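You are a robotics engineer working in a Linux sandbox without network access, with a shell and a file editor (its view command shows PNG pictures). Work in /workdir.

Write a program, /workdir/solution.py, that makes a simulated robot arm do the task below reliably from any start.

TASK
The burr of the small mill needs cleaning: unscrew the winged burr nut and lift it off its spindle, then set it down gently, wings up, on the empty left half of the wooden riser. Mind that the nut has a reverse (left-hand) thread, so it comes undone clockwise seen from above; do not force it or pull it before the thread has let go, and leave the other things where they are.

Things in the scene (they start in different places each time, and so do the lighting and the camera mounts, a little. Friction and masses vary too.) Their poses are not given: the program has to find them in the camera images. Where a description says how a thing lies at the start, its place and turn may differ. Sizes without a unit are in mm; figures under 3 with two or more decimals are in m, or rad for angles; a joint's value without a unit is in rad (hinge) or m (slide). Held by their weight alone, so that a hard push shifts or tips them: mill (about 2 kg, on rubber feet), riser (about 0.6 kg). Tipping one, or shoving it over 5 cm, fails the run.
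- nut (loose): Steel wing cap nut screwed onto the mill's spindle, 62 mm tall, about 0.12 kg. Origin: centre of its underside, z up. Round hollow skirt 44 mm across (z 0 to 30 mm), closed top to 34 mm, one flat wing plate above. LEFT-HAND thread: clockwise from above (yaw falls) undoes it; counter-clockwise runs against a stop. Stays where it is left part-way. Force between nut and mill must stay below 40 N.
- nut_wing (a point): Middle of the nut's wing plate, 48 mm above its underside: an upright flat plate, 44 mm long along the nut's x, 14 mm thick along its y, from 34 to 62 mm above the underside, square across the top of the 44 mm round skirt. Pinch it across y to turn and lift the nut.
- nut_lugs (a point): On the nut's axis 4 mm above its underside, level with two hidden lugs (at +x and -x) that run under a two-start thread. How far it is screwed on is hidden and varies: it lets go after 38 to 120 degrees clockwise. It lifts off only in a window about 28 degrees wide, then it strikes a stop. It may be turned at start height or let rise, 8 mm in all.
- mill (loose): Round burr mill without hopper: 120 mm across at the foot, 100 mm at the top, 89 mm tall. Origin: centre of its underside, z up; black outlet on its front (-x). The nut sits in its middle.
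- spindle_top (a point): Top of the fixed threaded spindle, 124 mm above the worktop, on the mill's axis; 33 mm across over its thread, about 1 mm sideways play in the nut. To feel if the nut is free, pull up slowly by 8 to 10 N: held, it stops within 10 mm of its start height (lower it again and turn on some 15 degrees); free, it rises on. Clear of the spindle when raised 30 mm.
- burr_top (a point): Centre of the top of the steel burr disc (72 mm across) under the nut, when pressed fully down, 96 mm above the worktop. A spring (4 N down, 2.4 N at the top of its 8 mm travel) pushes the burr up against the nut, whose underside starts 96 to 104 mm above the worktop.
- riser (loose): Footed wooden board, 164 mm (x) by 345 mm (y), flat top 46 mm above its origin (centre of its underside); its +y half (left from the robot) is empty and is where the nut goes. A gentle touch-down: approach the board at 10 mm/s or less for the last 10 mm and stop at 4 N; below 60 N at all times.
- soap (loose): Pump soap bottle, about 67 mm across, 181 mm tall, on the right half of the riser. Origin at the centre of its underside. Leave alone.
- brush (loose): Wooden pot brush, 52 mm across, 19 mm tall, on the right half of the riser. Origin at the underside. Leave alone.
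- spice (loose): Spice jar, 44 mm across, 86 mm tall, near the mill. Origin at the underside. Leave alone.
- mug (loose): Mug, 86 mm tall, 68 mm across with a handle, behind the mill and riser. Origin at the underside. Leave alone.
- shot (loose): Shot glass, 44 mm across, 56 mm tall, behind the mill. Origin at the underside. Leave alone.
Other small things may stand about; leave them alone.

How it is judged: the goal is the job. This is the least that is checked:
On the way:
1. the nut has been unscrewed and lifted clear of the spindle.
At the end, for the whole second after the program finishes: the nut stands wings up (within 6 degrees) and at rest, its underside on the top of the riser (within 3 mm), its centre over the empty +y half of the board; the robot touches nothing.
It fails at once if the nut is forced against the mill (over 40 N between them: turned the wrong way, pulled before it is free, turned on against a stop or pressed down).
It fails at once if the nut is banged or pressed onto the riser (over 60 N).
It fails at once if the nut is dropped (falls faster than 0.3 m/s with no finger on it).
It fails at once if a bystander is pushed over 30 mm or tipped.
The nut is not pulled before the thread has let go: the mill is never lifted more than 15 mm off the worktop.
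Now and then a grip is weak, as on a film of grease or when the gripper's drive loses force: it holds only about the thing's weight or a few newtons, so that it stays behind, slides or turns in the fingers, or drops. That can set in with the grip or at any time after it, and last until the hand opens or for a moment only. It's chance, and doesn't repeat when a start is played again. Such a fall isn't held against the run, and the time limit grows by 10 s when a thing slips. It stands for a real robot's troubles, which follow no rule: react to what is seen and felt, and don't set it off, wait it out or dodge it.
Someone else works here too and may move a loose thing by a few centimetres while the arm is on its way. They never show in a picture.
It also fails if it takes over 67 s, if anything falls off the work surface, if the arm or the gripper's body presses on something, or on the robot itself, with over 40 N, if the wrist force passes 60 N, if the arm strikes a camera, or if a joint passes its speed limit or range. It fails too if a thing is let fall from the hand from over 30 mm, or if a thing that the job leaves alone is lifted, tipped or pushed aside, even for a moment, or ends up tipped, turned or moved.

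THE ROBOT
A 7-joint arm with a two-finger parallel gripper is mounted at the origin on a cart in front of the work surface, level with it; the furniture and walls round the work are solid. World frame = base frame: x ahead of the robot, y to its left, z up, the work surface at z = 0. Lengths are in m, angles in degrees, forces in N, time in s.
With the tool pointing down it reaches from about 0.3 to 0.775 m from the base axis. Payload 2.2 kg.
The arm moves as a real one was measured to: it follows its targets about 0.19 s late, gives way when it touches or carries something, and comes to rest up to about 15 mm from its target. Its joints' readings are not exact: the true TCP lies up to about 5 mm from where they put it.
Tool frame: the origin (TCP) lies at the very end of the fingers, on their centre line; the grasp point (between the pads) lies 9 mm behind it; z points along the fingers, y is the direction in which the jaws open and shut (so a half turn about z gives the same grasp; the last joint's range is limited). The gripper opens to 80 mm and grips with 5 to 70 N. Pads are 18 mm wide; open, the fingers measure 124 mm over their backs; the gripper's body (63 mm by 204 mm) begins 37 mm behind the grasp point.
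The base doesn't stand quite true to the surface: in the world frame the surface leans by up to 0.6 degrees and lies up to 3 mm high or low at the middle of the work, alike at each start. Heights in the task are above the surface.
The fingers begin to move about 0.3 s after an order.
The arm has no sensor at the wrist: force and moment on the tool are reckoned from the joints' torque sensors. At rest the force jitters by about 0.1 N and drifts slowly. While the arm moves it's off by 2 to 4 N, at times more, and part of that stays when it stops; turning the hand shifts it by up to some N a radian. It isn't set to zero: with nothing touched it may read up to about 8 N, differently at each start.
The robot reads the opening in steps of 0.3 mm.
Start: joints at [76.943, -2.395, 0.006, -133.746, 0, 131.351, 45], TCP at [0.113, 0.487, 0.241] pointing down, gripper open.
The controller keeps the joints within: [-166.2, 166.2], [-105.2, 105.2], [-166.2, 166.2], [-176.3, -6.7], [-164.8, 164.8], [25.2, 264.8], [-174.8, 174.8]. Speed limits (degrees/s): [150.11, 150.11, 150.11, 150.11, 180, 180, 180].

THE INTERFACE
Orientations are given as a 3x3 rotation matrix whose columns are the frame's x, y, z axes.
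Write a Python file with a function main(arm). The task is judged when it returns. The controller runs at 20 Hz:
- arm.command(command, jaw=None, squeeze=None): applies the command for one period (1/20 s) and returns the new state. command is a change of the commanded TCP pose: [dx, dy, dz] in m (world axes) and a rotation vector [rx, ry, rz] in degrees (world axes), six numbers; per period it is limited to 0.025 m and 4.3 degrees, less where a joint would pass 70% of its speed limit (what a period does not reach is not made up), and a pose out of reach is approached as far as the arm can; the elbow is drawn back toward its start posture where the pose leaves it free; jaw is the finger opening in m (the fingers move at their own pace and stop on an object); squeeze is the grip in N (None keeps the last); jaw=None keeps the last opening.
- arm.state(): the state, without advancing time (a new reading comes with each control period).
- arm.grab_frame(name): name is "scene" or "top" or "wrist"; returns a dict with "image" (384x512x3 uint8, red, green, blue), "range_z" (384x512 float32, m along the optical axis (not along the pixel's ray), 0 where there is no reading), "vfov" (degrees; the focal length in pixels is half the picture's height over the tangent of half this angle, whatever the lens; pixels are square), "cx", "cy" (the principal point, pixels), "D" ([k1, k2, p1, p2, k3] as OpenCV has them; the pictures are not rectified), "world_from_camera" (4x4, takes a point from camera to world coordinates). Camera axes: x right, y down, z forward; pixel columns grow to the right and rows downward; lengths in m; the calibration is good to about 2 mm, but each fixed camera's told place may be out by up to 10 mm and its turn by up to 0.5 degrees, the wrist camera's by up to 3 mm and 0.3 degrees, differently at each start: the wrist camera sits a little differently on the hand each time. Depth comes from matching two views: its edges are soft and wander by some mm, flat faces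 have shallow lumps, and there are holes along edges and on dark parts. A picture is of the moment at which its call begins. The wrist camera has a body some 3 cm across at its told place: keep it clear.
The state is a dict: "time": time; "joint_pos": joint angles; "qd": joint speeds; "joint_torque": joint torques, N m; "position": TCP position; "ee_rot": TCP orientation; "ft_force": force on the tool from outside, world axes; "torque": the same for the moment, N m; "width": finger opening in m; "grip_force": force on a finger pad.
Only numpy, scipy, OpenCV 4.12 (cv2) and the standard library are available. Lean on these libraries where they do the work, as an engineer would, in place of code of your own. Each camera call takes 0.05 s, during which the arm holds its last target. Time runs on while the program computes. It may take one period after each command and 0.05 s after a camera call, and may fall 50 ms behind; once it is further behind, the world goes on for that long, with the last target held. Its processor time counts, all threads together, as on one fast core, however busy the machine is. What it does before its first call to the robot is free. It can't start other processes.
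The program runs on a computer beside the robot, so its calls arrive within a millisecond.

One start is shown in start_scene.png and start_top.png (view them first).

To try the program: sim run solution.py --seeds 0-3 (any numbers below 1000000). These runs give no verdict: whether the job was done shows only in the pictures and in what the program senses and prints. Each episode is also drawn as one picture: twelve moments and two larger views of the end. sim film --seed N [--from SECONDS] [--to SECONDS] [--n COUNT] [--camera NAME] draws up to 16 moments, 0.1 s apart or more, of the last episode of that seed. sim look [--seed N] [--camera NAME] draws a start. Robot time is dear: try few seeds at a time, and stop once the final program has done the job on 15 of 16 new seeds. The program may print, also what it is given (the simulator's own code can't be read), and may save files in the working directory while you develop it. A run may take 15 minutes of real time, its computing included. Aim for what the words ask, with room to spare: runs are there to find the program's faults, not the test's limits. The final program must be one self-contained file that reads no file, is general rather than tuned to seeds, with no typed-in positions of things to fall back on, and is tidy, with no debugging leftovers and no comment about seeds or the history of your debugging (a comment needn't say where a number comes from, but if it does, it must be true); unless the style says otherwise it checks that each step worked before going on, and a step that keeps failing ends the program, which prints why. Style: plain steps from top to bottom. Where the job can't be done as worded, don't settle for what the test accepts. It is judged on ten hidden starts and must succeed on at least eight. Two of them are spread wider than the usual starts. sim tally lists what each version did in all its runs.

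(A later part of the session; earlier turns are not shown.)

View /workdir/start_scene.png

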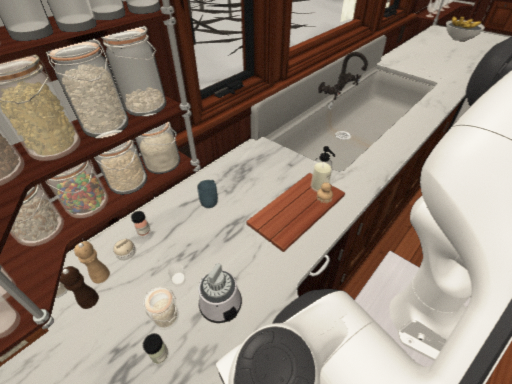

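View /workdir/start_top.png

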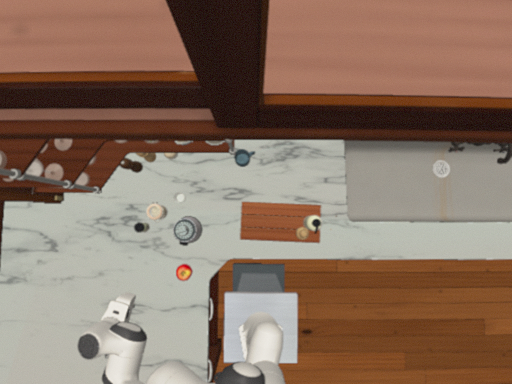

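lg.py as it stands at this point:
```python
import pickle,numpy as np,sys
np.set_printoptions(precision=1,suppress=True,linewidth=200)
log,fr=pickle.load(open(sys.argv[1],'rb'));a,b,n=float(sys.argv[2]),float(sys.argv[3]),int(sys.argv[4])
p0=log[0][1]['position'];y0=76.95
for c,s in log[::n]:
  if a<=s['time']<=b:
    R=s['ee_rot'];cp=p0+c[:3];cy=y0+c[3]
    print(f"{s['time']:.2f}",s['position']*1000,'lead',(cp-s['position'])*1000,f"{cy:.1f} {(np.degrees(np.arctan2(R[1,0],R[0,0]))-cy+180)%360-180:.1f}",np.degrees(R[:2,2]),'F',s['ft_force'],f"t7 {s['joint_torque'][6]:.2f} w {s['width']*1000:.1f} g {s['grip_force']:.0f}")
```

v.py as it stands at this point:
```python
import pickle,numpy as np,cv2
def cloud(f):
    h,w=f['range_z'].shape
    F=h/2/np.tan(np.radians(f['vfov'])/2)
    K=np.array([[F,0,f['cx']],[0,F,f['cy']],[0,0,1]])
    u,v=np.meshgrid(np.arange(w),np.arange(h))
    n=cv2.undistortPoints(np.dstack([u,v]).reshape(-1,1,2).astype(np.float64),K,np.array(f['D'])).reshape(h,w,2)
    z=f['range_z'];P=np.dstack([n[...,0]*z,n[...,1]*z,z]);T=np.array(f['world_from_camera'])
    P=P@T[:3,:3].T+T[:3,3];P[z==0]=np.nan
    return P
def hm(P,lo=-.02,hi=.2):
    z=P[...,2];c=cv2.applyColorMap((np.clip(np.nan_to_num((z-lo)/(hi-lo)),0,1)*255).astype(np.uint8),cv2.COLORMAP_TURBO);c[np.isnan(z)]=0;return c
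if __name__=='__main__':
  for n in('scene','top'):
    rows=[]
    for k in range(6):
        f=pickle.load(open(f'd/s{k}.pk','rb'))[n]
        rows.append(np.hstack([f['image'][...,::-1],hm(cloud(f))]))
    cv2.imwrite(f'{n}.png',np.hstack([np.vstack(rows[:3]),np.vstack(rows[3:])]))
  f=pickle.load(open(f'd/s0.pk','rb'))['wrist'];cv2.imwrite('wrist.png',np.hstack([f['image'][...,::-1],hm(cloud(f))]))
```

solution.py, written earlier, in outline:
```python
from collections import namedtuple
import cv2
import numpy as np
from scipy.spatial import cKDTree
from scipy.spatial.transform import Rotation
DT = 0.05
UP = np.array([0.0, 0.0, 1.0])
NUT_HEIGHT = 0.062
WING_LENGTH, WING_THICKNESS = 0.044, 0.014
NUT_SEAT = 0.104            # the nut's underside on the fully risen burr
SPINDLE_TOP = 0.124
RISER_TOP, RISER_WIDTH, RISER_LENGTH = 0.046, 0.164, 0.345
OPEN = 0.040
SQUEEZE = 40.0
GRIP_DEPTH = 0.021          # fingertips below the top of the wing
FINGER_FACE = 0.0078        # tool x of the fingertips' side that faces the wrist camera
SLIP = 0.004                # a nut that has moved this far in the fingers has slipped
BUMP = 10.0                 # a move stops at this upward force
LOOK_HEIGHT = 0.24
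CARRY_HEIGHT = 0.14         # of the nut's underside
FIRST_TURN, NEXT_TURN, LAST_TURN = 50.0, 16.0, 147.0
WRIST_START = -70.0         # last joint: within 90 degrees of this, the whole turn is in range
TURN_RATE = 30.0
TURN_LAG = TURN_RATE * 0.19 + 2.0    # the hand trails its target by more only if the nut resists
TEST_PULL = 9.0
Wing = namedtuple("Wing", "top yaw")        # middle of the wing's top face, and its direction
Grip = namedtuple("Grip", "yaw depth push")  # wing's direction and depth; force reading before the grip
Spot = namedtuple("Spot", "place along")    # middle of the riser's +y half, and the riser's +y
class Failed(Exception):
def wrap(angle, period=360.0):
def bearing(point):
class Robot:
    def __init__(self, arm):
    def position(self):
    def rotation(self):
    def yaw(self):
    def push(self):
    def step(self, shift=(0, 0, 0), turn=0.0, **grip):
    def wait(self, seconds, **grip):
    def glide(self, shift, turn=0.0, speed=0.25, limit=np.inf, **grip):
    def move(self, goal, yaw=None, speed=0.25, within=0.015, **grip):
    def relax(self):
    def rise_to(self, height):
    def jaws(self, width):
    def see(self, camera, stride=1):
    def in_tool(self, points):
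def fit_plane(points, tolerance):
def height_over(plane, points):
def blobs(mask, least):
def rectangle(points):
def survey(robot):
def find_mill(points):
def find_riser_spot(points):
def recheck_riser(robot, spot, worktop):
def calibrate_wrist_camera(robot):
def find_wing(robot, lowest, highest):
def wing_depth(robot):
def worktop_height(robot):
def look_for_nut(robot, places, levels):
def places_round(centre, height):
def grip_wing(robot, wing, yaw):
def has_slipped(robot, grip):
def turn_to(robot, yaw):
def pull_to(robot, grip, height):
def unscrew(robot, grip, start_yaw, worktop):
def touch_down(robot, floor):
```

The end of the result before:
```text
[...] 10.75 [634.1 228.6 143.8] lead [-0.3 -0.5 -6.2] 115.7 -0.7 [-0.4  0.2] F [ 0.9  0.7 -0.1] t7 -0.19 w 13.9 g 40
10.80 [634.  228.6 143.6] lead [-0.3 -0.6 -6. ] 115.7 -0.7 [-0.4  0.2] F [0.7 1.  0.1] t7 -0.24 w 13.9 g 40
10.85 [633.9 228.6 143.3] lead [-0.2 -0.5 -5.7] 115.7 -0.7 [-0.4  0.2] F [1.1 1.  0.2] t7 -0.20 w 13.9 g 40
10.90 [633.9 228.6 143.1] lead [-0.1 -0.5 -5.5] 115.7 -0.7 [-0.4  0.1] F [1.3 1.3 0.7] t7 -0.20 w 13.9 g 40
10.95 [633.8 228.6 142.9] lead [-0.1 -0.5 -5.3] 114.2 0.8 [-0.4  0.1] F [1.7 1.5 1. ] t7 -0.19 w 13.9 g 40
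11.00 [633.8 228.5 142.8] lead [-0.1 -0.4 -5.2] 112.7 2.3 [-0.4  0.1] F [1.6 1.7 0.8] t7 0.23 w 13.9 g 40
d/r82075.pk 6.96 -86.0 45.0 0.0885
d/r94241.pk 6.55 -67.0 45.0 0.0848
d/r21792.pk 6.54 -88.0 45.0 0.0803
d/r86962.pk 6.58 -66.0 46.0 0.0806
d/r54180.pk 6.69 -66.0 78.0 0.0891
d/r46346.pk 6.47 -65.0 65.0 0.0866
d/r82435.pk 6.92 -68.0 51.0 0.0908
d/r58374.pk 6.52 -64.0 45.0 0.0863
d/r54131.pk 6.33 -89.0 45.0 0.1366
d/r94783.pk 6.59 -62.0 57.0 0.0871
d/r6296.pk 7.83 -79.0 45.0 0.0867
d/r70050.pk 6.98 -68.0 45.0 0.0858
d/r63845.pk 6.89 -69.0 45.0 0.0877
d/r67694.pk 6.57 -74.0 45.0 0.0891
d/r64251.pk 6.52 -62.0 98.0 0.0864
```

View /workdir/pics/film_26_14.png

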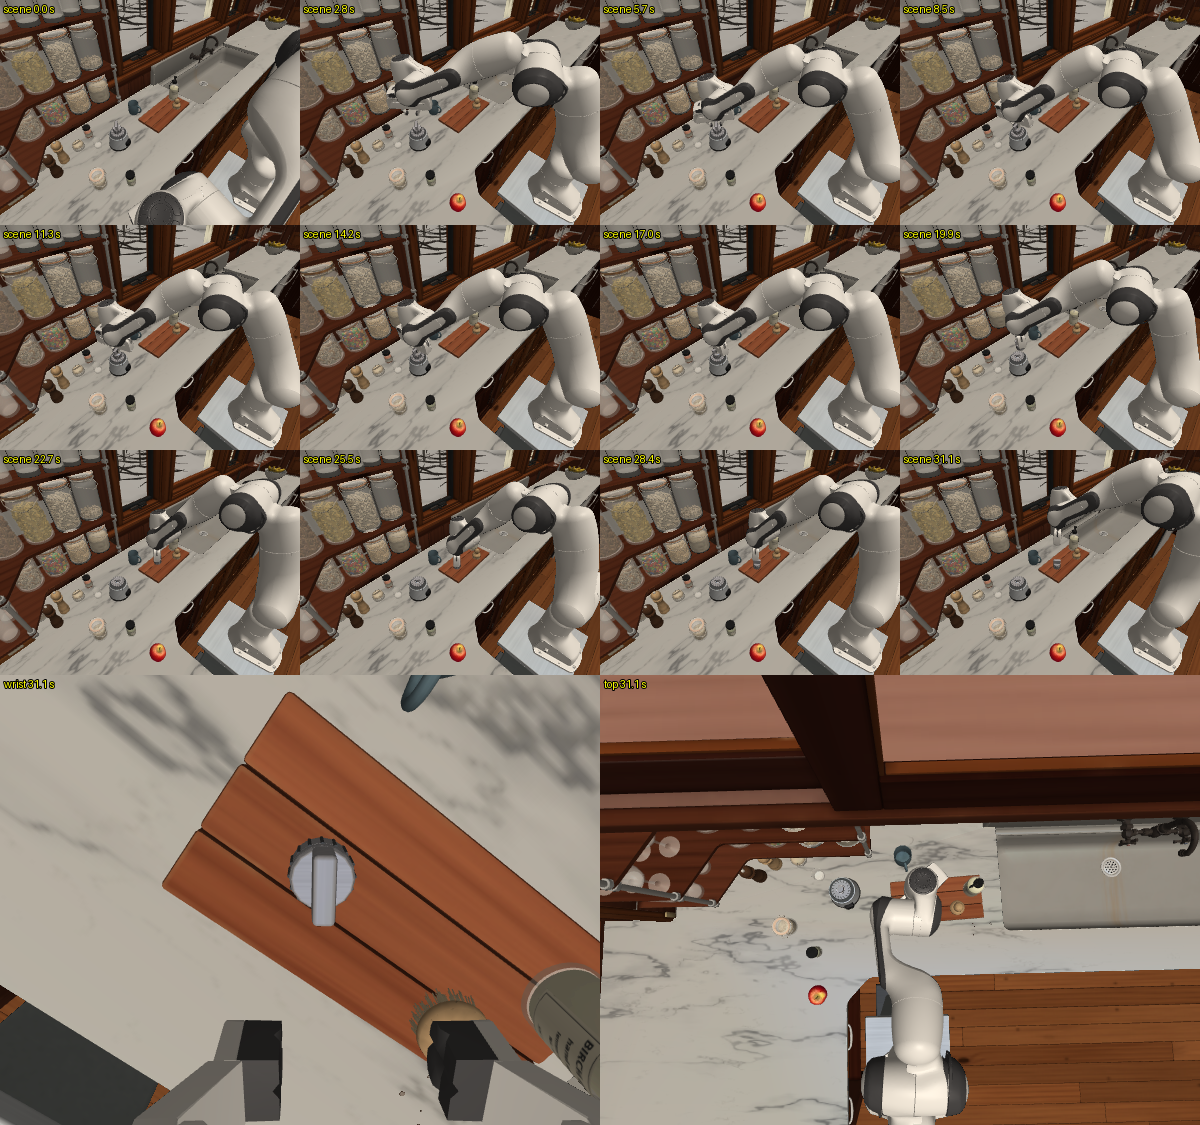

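```bash
cd /workdir; python3 lg.py d/r6296.pk 11 21 3|cut -c1-130; sim film --seed 14 --from 7.8 --to 9.0 --n 4 --camera scene; cat > sh.py <<'E'
from v import *
log,fr=pickle.load(open('d/r6296.pk','rb'))
P=np.vstack([cloud(pickle.load(open(f'd/s{k}.pk','rb'))['scene']).reshape(-1,3) for k in range(3)]);P=P[~np.isnan(P[:,0])]
im=np.zeros((700,1500,3),np.uint8)
for i,(a,b) in enumerate([(.08,.16),(.18,.28),(.3,.45)]):
    Q=P[(P[:,1]>a)&(P[:,1]<b)&(P[:,0]>.45)&(P[:,0]<.949)&(P[:,2]<.69)&(P[:,2]>0)]
    im[(699-Q[:,2]*1000).astype(int),((Q[:,0]-.45)*1000+500*i).astype(int)]=255
    for x in(.6,.7,.8):cv2.line(im,(int((x-.45)*1000+500*i),0),(int((x-.45)*1000+500*i),699),(0,0,255))
for z in range(0,700,100):cv2.line(im,(0,699-z),(1500,699-z),(0,128,0))
cv2.imwrite('o.png',im)
import solution as S
class A:
    def state(s):return fr[0][2]
    def grab_frame(s,n):return fr[0][1]
print(S.find_mill(S.survey(S.Robot(A()))))
cv2.imwrite('w.png',np.vstack([np.hstack([f['image'][...,::-1] for n,f,s in fr[a:a+4]]) for a in(1,5)]))
E
python3 sh.py
```

View /workdir/o.png

View /workdir/w.png

```text
11.10 [633.8 228.5 142.7] lead [-0.1 -0.4 -5.1] 109.7 4.7 [-0.5  0.1] F [0.8 1.1 0.3] t7 0.47 w 13.9 g 40
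11.25 [632.9 228.9 142. ] lead [ 0.8 -0.8 -4.4] 105.2 6.3 [-0.6  0.1] F [-2.2  1.1  0.8] t7 0.64 w 13.9 g 40
11.40 [631.9 229.7 141.3] lead [ 1.8 -1.6 -3.7] 100.7 7.1 [-0.6  0.1] F [-4.2  0.5  1. ] t7 0.96 w 13.9 g 40
11.55 [631.3 230.1 140.9] lead [ 2.4 -2.  -3.3] 99.7 4.6 [-0.6 -0.1] F [-5.  -1.3  2.5] t7 0.92 w 13.9 g 40
11.75 [631.2 230.3 140.8] lead [ 2.5 -2.2 -1.7] 99.7 2.5 [-0.6 -0.1] F [-4.2 -0.3  1.5] t7 0.97 w 13.9 g 40
11.90 [631.1 230.3 140.8] lead [ 2.6 -2.2  2.8] 99.7 2.2 [-0.6 -0.1] F [-4.2 -0.3  0.9] t7 0.99 w 13.9 g 40
12.05 [631.2 230.3 140.9] lead [ 2.5 -2.2  7.2] 99.7 2.1 [-0.6 -0.1] F [-3.9 -0.2 -1.3] t7 0.94 w 13.9 g 40
12.20 [631.2 230.3 141.1] lead [ 2.5 -2.3 11.5] 99.7 1.9 [-0.6 -0.1] F [-4.3 -0.3 -3.3] t7 0.87 w 13.9 g 40
12.35 [631.3 230.4 141.4] lead [ 2.4 -2.3 15.7] 99.7 1.8 [-0.6 -0.1] F [-5.  -0.7 -4.6] t7 0.84 w 13.9 g 40
12.50 [631.3 230.3 142.1] lead [ 2.4 -2.2 19.2] 99.7 1.6 [-0.6 -0.1] F [-3.8 -1.  -6.2] t7 0.65 w 13.9 g 40
12.65 [631.2 229.9 144.1] lead [ 2.5 -1.8 19.7] 99.7 1.3 [-0.6 -0.1] F [-3.5 -0.9 -7.3] t7 0.58 w 13.9 g 40
12.80 [631.2 229.8 145.9] lead [ 2.5 -1.7 19.9] 99.7 1.1 [-0.6 -0.1] F [-3.9  0.9 -8.6] t7 0.39 w 13.9 g 40
12.95 [631.3 229.8 146. ] lead [ 2.4 -1.7 21.5] 99.7 1.1 [-0.6 -0.1] F [-4.3  1.3 -8.8] t7 0.41 w 13.9 g 40
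13.15 [631.3 229.8 146.1] lead [ 2.5 -1.7 18. ] 99.7 1.1 [-0.6 -0.1] F [-3.8  1.6 -9.3] t7 0.41 w 13.9 g 40
13.30 [631.2 229.8 146. ] lead [ 2.5 -1.7  9.8] 99.7 1.1 [-0.6 -0.1] F [-2.6  1.9 -8.3] t7 0.41 w 13.9 g 40
13.45 [631.1 229.7 145.8] lead [ 2.6 -1.6  0.5] 99.7 1.0 [-0.6 -0.1] F [-1.6  2.2 -5.9] t7 0.40 w 13.9 g 40
13.60 [631.  229.6 145.6] lead [ 2.7 -1.6 -6.4] 99.7 1.0 [-0.6 -0.1] F [-3.3  1.5 -2. ] t7 0.43 w 13.9 g 40
13.75 [631.1 229.7 145.2] lead [ 2.6 -1.6 -7.6] 99.7 1.0 [-0.5 -0.1] F [-5.8  0.4  2.4] t7 0.43 w 13.9 g 40
13.90 [631.2 229.7 145.1] lead [ 2.6 -1.6 -7.5] 98.2 2.5 [-0.5 -0.1] F [-5.8  0.7  2.3] t7 0.40 w 13.9 g 40
14.05 [631.2 229.9 145. ] lead [ 2.5 -1.8 -7.4] 93.7 6.0 [-0.5 -0.1] F [-2.3  2.1  0.1] t7 0.83 w 13.9 g 40
14.20 [631.3 230.  144.6] lead [ 2.4 -2.  -7. ] 89.2 7.1 [-0.5 -0.1] F [-1.6  2.2 -0.6] t7 0.53 w 13.9 g 40
14.35 [631.9 229.2 144. ] lead [ 1.9 -1.1 -6.4] 84.7 7.1 [-0.4 -0.1] F [ 2.6  2.5 -1.1] t7 0.31 w 13.9 g 40
14.50 [631.5 229.2 142.9] lead [ 2.2 -1.1 -5.3] 83.7 4.0 [-0.5 -0.2] F [-0.4  2.9 -1.1] t7 0.31 w 13.9 g 40
14.70 [631.4 229.7 142.9] lead [ 2.3 -1.6 -3.8] 83.7 2.2 [-0.5 -0.2] F [-1.9  1.4 -0.4] t7 0.69 w 13.9 g 40
14.85 [631.3 229.7 142.9] lead [ 2.4 -1.6  0.7] 83.7 2.0 [-0.5 -0.2] F [-1.9  1.4 -0.8] t7 0.75 w 13.9 g 40
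15.00 [631.3 229.7 143. ] lead [ 2.4 -1.6  5.1] 83.7 1.9 [-0.5 -0.2] F [-1.9  1.3 -1.4] t7 0.74 w 13.9 g 40
15.15 [631.4 229.7 143.1] lead [ 2.3 -1.6  9.5] 83.7 1.8 [-0.4 -0.2] F [-1.7  0.8 -2.9] t7 0.71 w 13.9 g 40
15.30 [631.5 229.7 143.4] lead [ 2.2 -1.6 13.7] 83.7 1.7 [-0.4 -0.2] F [-2.8  0.1 -4.5] t7 0.67 w 13.9 g 40
15.45 [631.5 229.7 143.8] lead [ 2.2 -1.7 17.4] 83.7 1.5 [-0.4 -0.2] F [-4.2 -0.5 -5.6] t7 0.61 w 13.9 g 40
15.60 [631.5 229.7 145.2] lead [ 2.2 -1.6 19.4] 83.7 1.3 [-0.4 -0.2] F [-3.5 -1.2 -6.3] t7 0.52 w 13.9 g 40
15.75 [631.5 229.7 147. ] lead [ 2.2 -1.6 20.1] 83.7 1.1 [-0.4 -0.1] F [-3.5 -1.  -8.8] t7 0.55 w 13.9 g 40
15.90 [631.5 229.6 147.1] lead [ 2.2 -1.6 21.8] 83.7 1.1 [-0.4 -0.1] F [-3.1 -0.5 -9.5] t7 0.58 w 13.9 g 40
16.10 [631.6 229.7 147.1] lead [ 2.2 -1.6 18.5] 83.7 1.1 [-0.4 -0.1] F [ -2.8  -0.4 -10. ] t7 0.59 w 13.9 g 40
16.25 [631.5 229.7 147.1] lead [ 2.2 -1.6 10.8] 83.7 1.1 [-0.4 -0.1] F [-2.3 -0.4 -9.6] t7 0.60 w 13.9 g 40
16.40 [631.4 229.6 146.9] lead [ 2.3 -1.5  1.7] 83.7 1.1 [-0.4 -0.1] F [-1.8 -0.5 -6.8] t7 0.63 w 13.9 g 40
16.55 [631.3 229.6 146.7] lead [ 2.4 -1.5 -5.8] 83.7 1.1 [-0.4 -0.1] F [-2.6 -0.8 -2.8] t7 0.62 w 13.9 g 40
16.70 [631.2 229.6 146.4] lead [ 2.5 -1.5 -8.8] 83.7 1.1 [-0.4 -0.1] F [-3.2 -0.8  0.1] t7 0.59 w 13.9 g 40
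16.85 [631.3 229.6 146.3] lead [ 2.4 -1.5 -8.7] 83.7 1.0 [-0.4 -0.1] F [-3.5 -1.1  0.9] t7 0.63 w 13.9 g 40
17.00 [631.2 229.7 146. ] lead [ 2.5 -1.6 -8.4] 79.2 5.1 [-0.5 -0.1] F [-2.5  0.1  0.9] t7 0.87 w 13.9 g 40
17.15 [631.2 229.9 145.4] lead [ 2.5 -1.8 -7.8] 74.7 6.8 [-0.5 -0.1] F [-2.8  1.3  1.2] t7 0.75 w 13.9 g 40
17.30 [631.4 229.8 144.8] lead [ 2.3 -1.7 -7.2] 70.2 7.2 [-0.4 -0. ] F [-1.1  2.7 -0.2] t7 0.33 w 13.9 g 40
17.45 [632.  227.9 143.5] lead [ 1.7  0.2 -5.9] 67.7 5.0 [-0.4 -0.1] F [0.7 3.5 2.5] t7 0.16 w 13.9 g 40
17.60 [632.2 228.  143.1] lead [ 1.5  0.  -5.5] 67.7 2.1 [-0.4 -0.2] F [1.  2.9 1.5] t7 0.14 w 13.9 g 40
17.80 [632.2 228.  143.1] lead [ 1.5  0.  -1. ] 67.7 1.2 [-0.4 -0.1] F [0.4 3.  0.8] t7 0.20 w 13.9 g 40
17.95 [632.4 228.1 143.3] lead [ 1.3 -0.1  3.3] 67.7 1.0 [-0.3 -0.1] F [-0.5  1.7  0.3] t7 0.24 w 13.9 g 40
18.10 [633.5 228.1 144.4] lead [ 0.2 -0.   6.7] 67.7 0.9 [-0.2 -0.1] F [ 0.5  0.4 -1. ] t7 0.30 w 13.9 g 40
18.25 [634.1 228.2 145.6] lead [-0.4 -0.1 10. ] 67.7 0.8 [-0.1 -0.1] F [-2.3  0.4 -2.2] t7 0.25 w 13.9 g 40
18.40 [634.4 228.3 146.9] lead [-0.7 -0.2 13.2] 67.7 0.7 [ 0. -0.] F [-2.4  0.5 -4.3] t7 0.22 w 13.9 g 40
18.55 [634.3 228.3 148.8] lead [-0.6 -0.2 15.7] 67.7 0.7 [ 0. -0.] F [-0.2 -0.3 -5. ] t7 0.30 w 13.9 g 40
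18.70 [635.1 228.6 153.6] lead [-1.4 -0.5 15.2] 67.7 0.7 [0.2 0.1] F [ 1.1 -1.1 -3.5] t7 0.40 w 13.9 g 40
18.85 [637.1 229.2 160.8] lead [-3.3 -1.1 12.5] 67.7 0.7 [0.7 0.3] F [ 0.9  0.3 -3.4] t7 0.23 w 13.9 g 40
19.05 [637.6 229.1 167.6] lead [-3.9 -1.  10.2] 67.7 0.6 [0.8 0.3] F [ 0.9  0.5 -3.4] t7 0.27 w 13.9 g 40
19.20 [637.6 229.1 170.8] lead [-3.8 -1.  11.5] 67.7 0.6 [0.8 0.3] F [ 1.3  0.  -3.5] t7 0.30 w 13.9 g 40
19.35 [637.6 229.1 174.5] lead [-3.9 -1.  12.3] 67.7 0.6 [0.7 0.4] F [ 1.2  1.3 -2.7] t7 0.19 w 13.9 g 40
19.55 [637.8 228.9 180.3] lead [-5.2 -5.9  8.1] 67.2 1.1 [0.7 0.4] F [ 2.2  1.2 -2.6] t7 0.23 w 13.9 g 40
19.70 [638.6 226.3 182.9] lead [-11.1 -27.4   6. ] 64.7 3.2 [0.8 0.4] F [ 0.7  3.5 -2.5] t7 0.15 w 13.9 g 40
19.85 [638.3 210.  182.8] lead [-18.8 -49.4   6.9] 60.6 5.3 [0.5 0.2] F [ 0.6  3.7 -3.5] t7 0.18 w 13.9 g 40
20.00 [633.8 172.7 182.4] lead [-24.  -58.5   8.3] 55.7 6.7 [-0.4 -0.5] F [ 1.6  3.1 -1.4] t7 0.15 w 13.9 g 40
20.15 [626.9 122.9 184. ] lead [-27.4 -57.1   7.7] 50.6 7.3 [-0.7 -1. ] F [ 1.1  2.  -1.8] t7 0.21 w 13.9 g 40
20.30 [616.6  70.3 186. ] lead [-26.4 -48.9   6.7] 45.9 7.0 [-0.9 -1.3] F [ 0.3  2.4 -1.8] t7 0.16 w 13.9 g 40
20.45 [604.5  22.6 187.9] lead [-21.6 -35.5   5.5] 42.3 5.9 [-1.1 -1.3] F [ 0.6  1.4 -2. ] t7 0.18 w 13.9 g 40
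20.60 [593.6 -14.5 189.5] lead [-14.4 -16.4   4.4] 40.4 4.0 [-1.2 -1.2] F [ 2.2  1.4 -2.5] t7 0.00 w 13.9 g 40
20.75 [586.4 -35.4 190.6] lead [-7.5  3.2  3.3] 40.3 1.8 [-1.2 -1. ] F [ 1.2  2.2 -2.7] t7 -0.03 w 13.9 g 40
20.90 [583.7 -39.3 191.1] lead [-4.9  7.2  2.8] 40.3 1.1 [-1.2 -1. ] F [ 1.   2.7 -1.6] t7 0.02 w 13.9 g 40
picture: /workdir/pics/part_0_14.png
[0.62806137 0.24444728]
```

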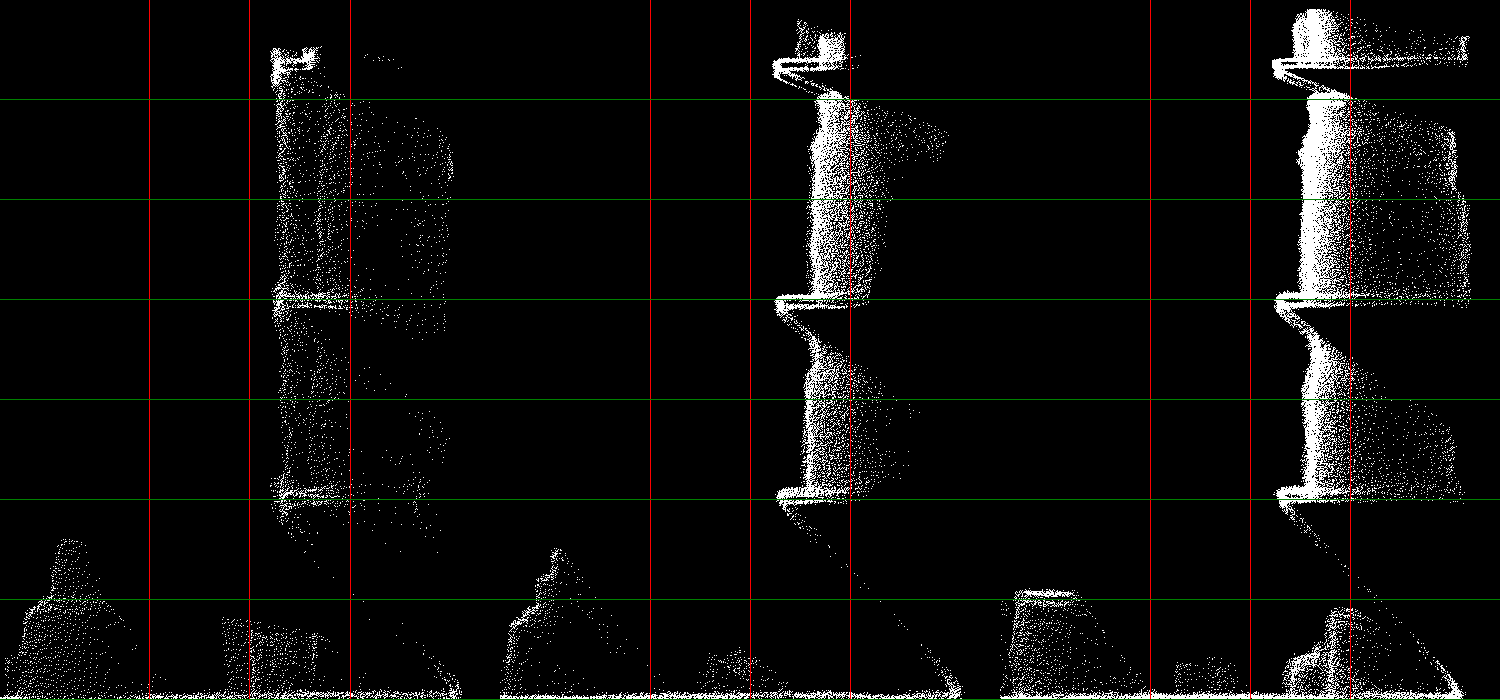

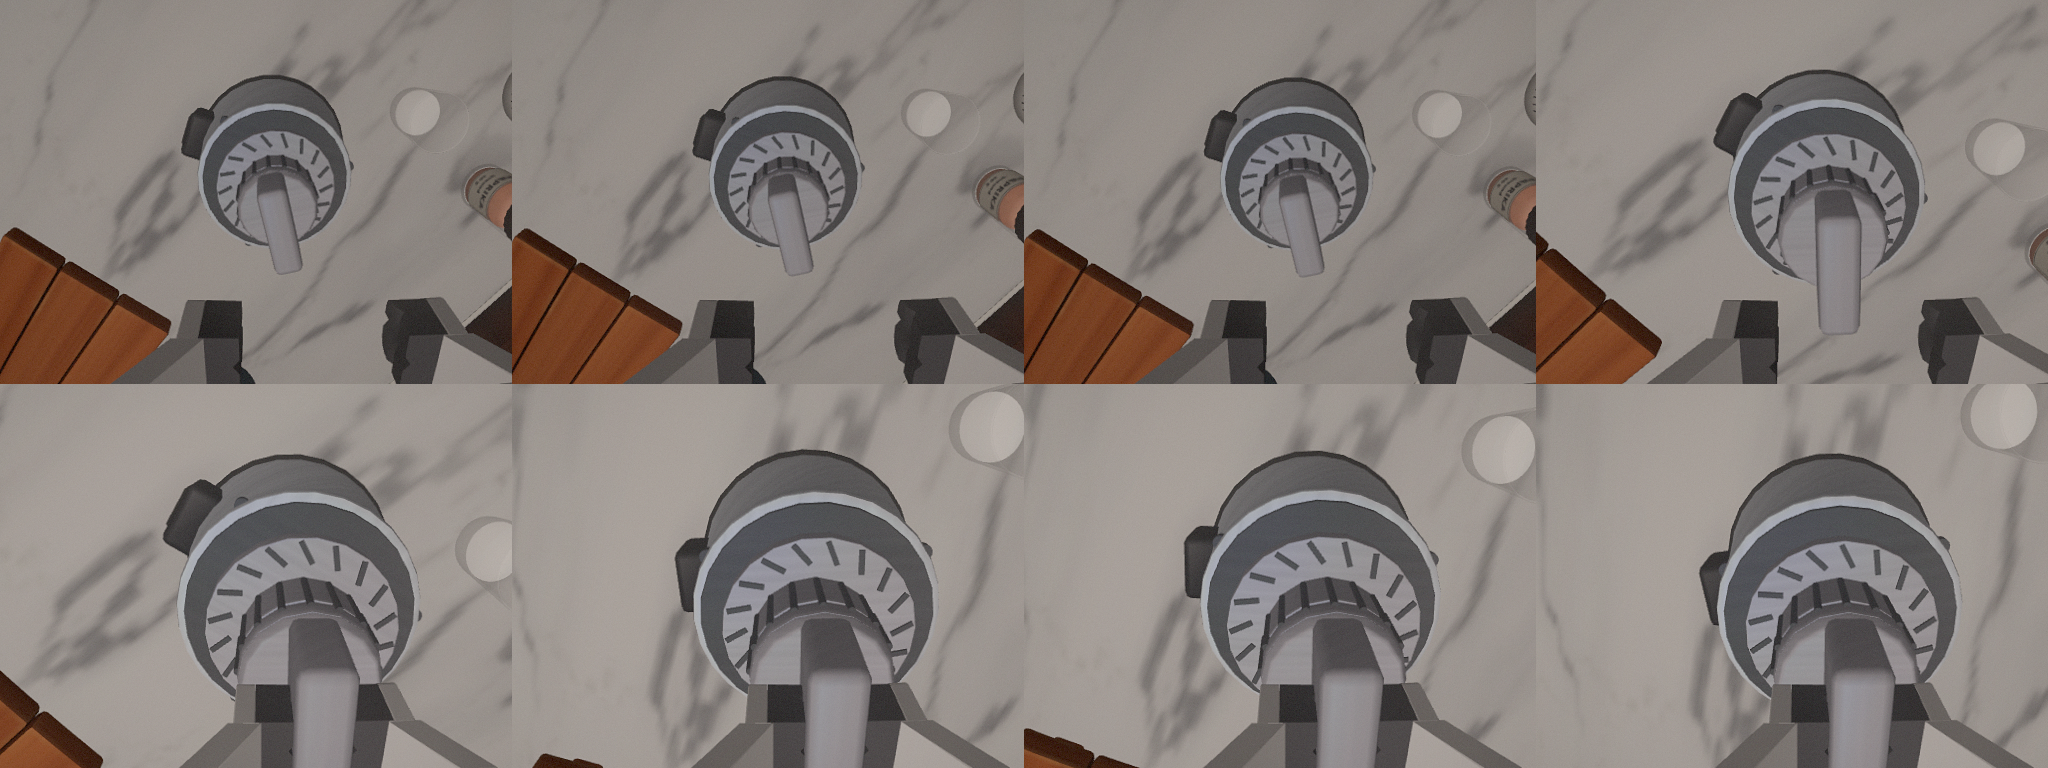

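```bash
cd /workdir; time sim look --seed 14 --camera top; for s in $(seq 100 159); do sim look --seed $s --camera top >/dev/null; done; ls pics | head -80 | tr '\n' ' '
```

```text
picture: /workdir/pics/look_1.png
film_10_0.png film_10_1.png film_12_0.png film_12_1.png film_14_1.png film_14_2.png film_18_3.png film_18_4.png film_18_5.png film_18_6.png film_26_10.png film_26_11.png film_26_12.png film_26_13.png film_26_14.png film_26_7.png film_26_8.png film_26_9.png look_1.png look_10.png look_11.png look_12.png look_13.png look_14.png look_15.png look_16.png look_17.png look_18.png look_19.png look_2.png look_20.png look_21.png look_22.png look_23.png look_24.png look_25.png look_26.png look_27.png look_28.png look_29.png look_3.png look_30.png look_31.png look_32.png look_33.png look_34.png look_35.png look_36.png look_37.png look_38.png look_39.png look_4.png look_40.png look_41.png look_42.png look_43.png look_44.png look_45.png look_46.png look_47.png look_48.png look_49.png look_5.png look_50.png look_51.png look_52.png look_53.png look_54.png look_55.png look_56.png look_57.png look_58.png look_59.png look_6.png look_60.png look_61.png look_7.png look_8.png look_9.png part_0_14.png 

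real	0m0.283s
user	0m0.026s
sys	0m0.004s
```

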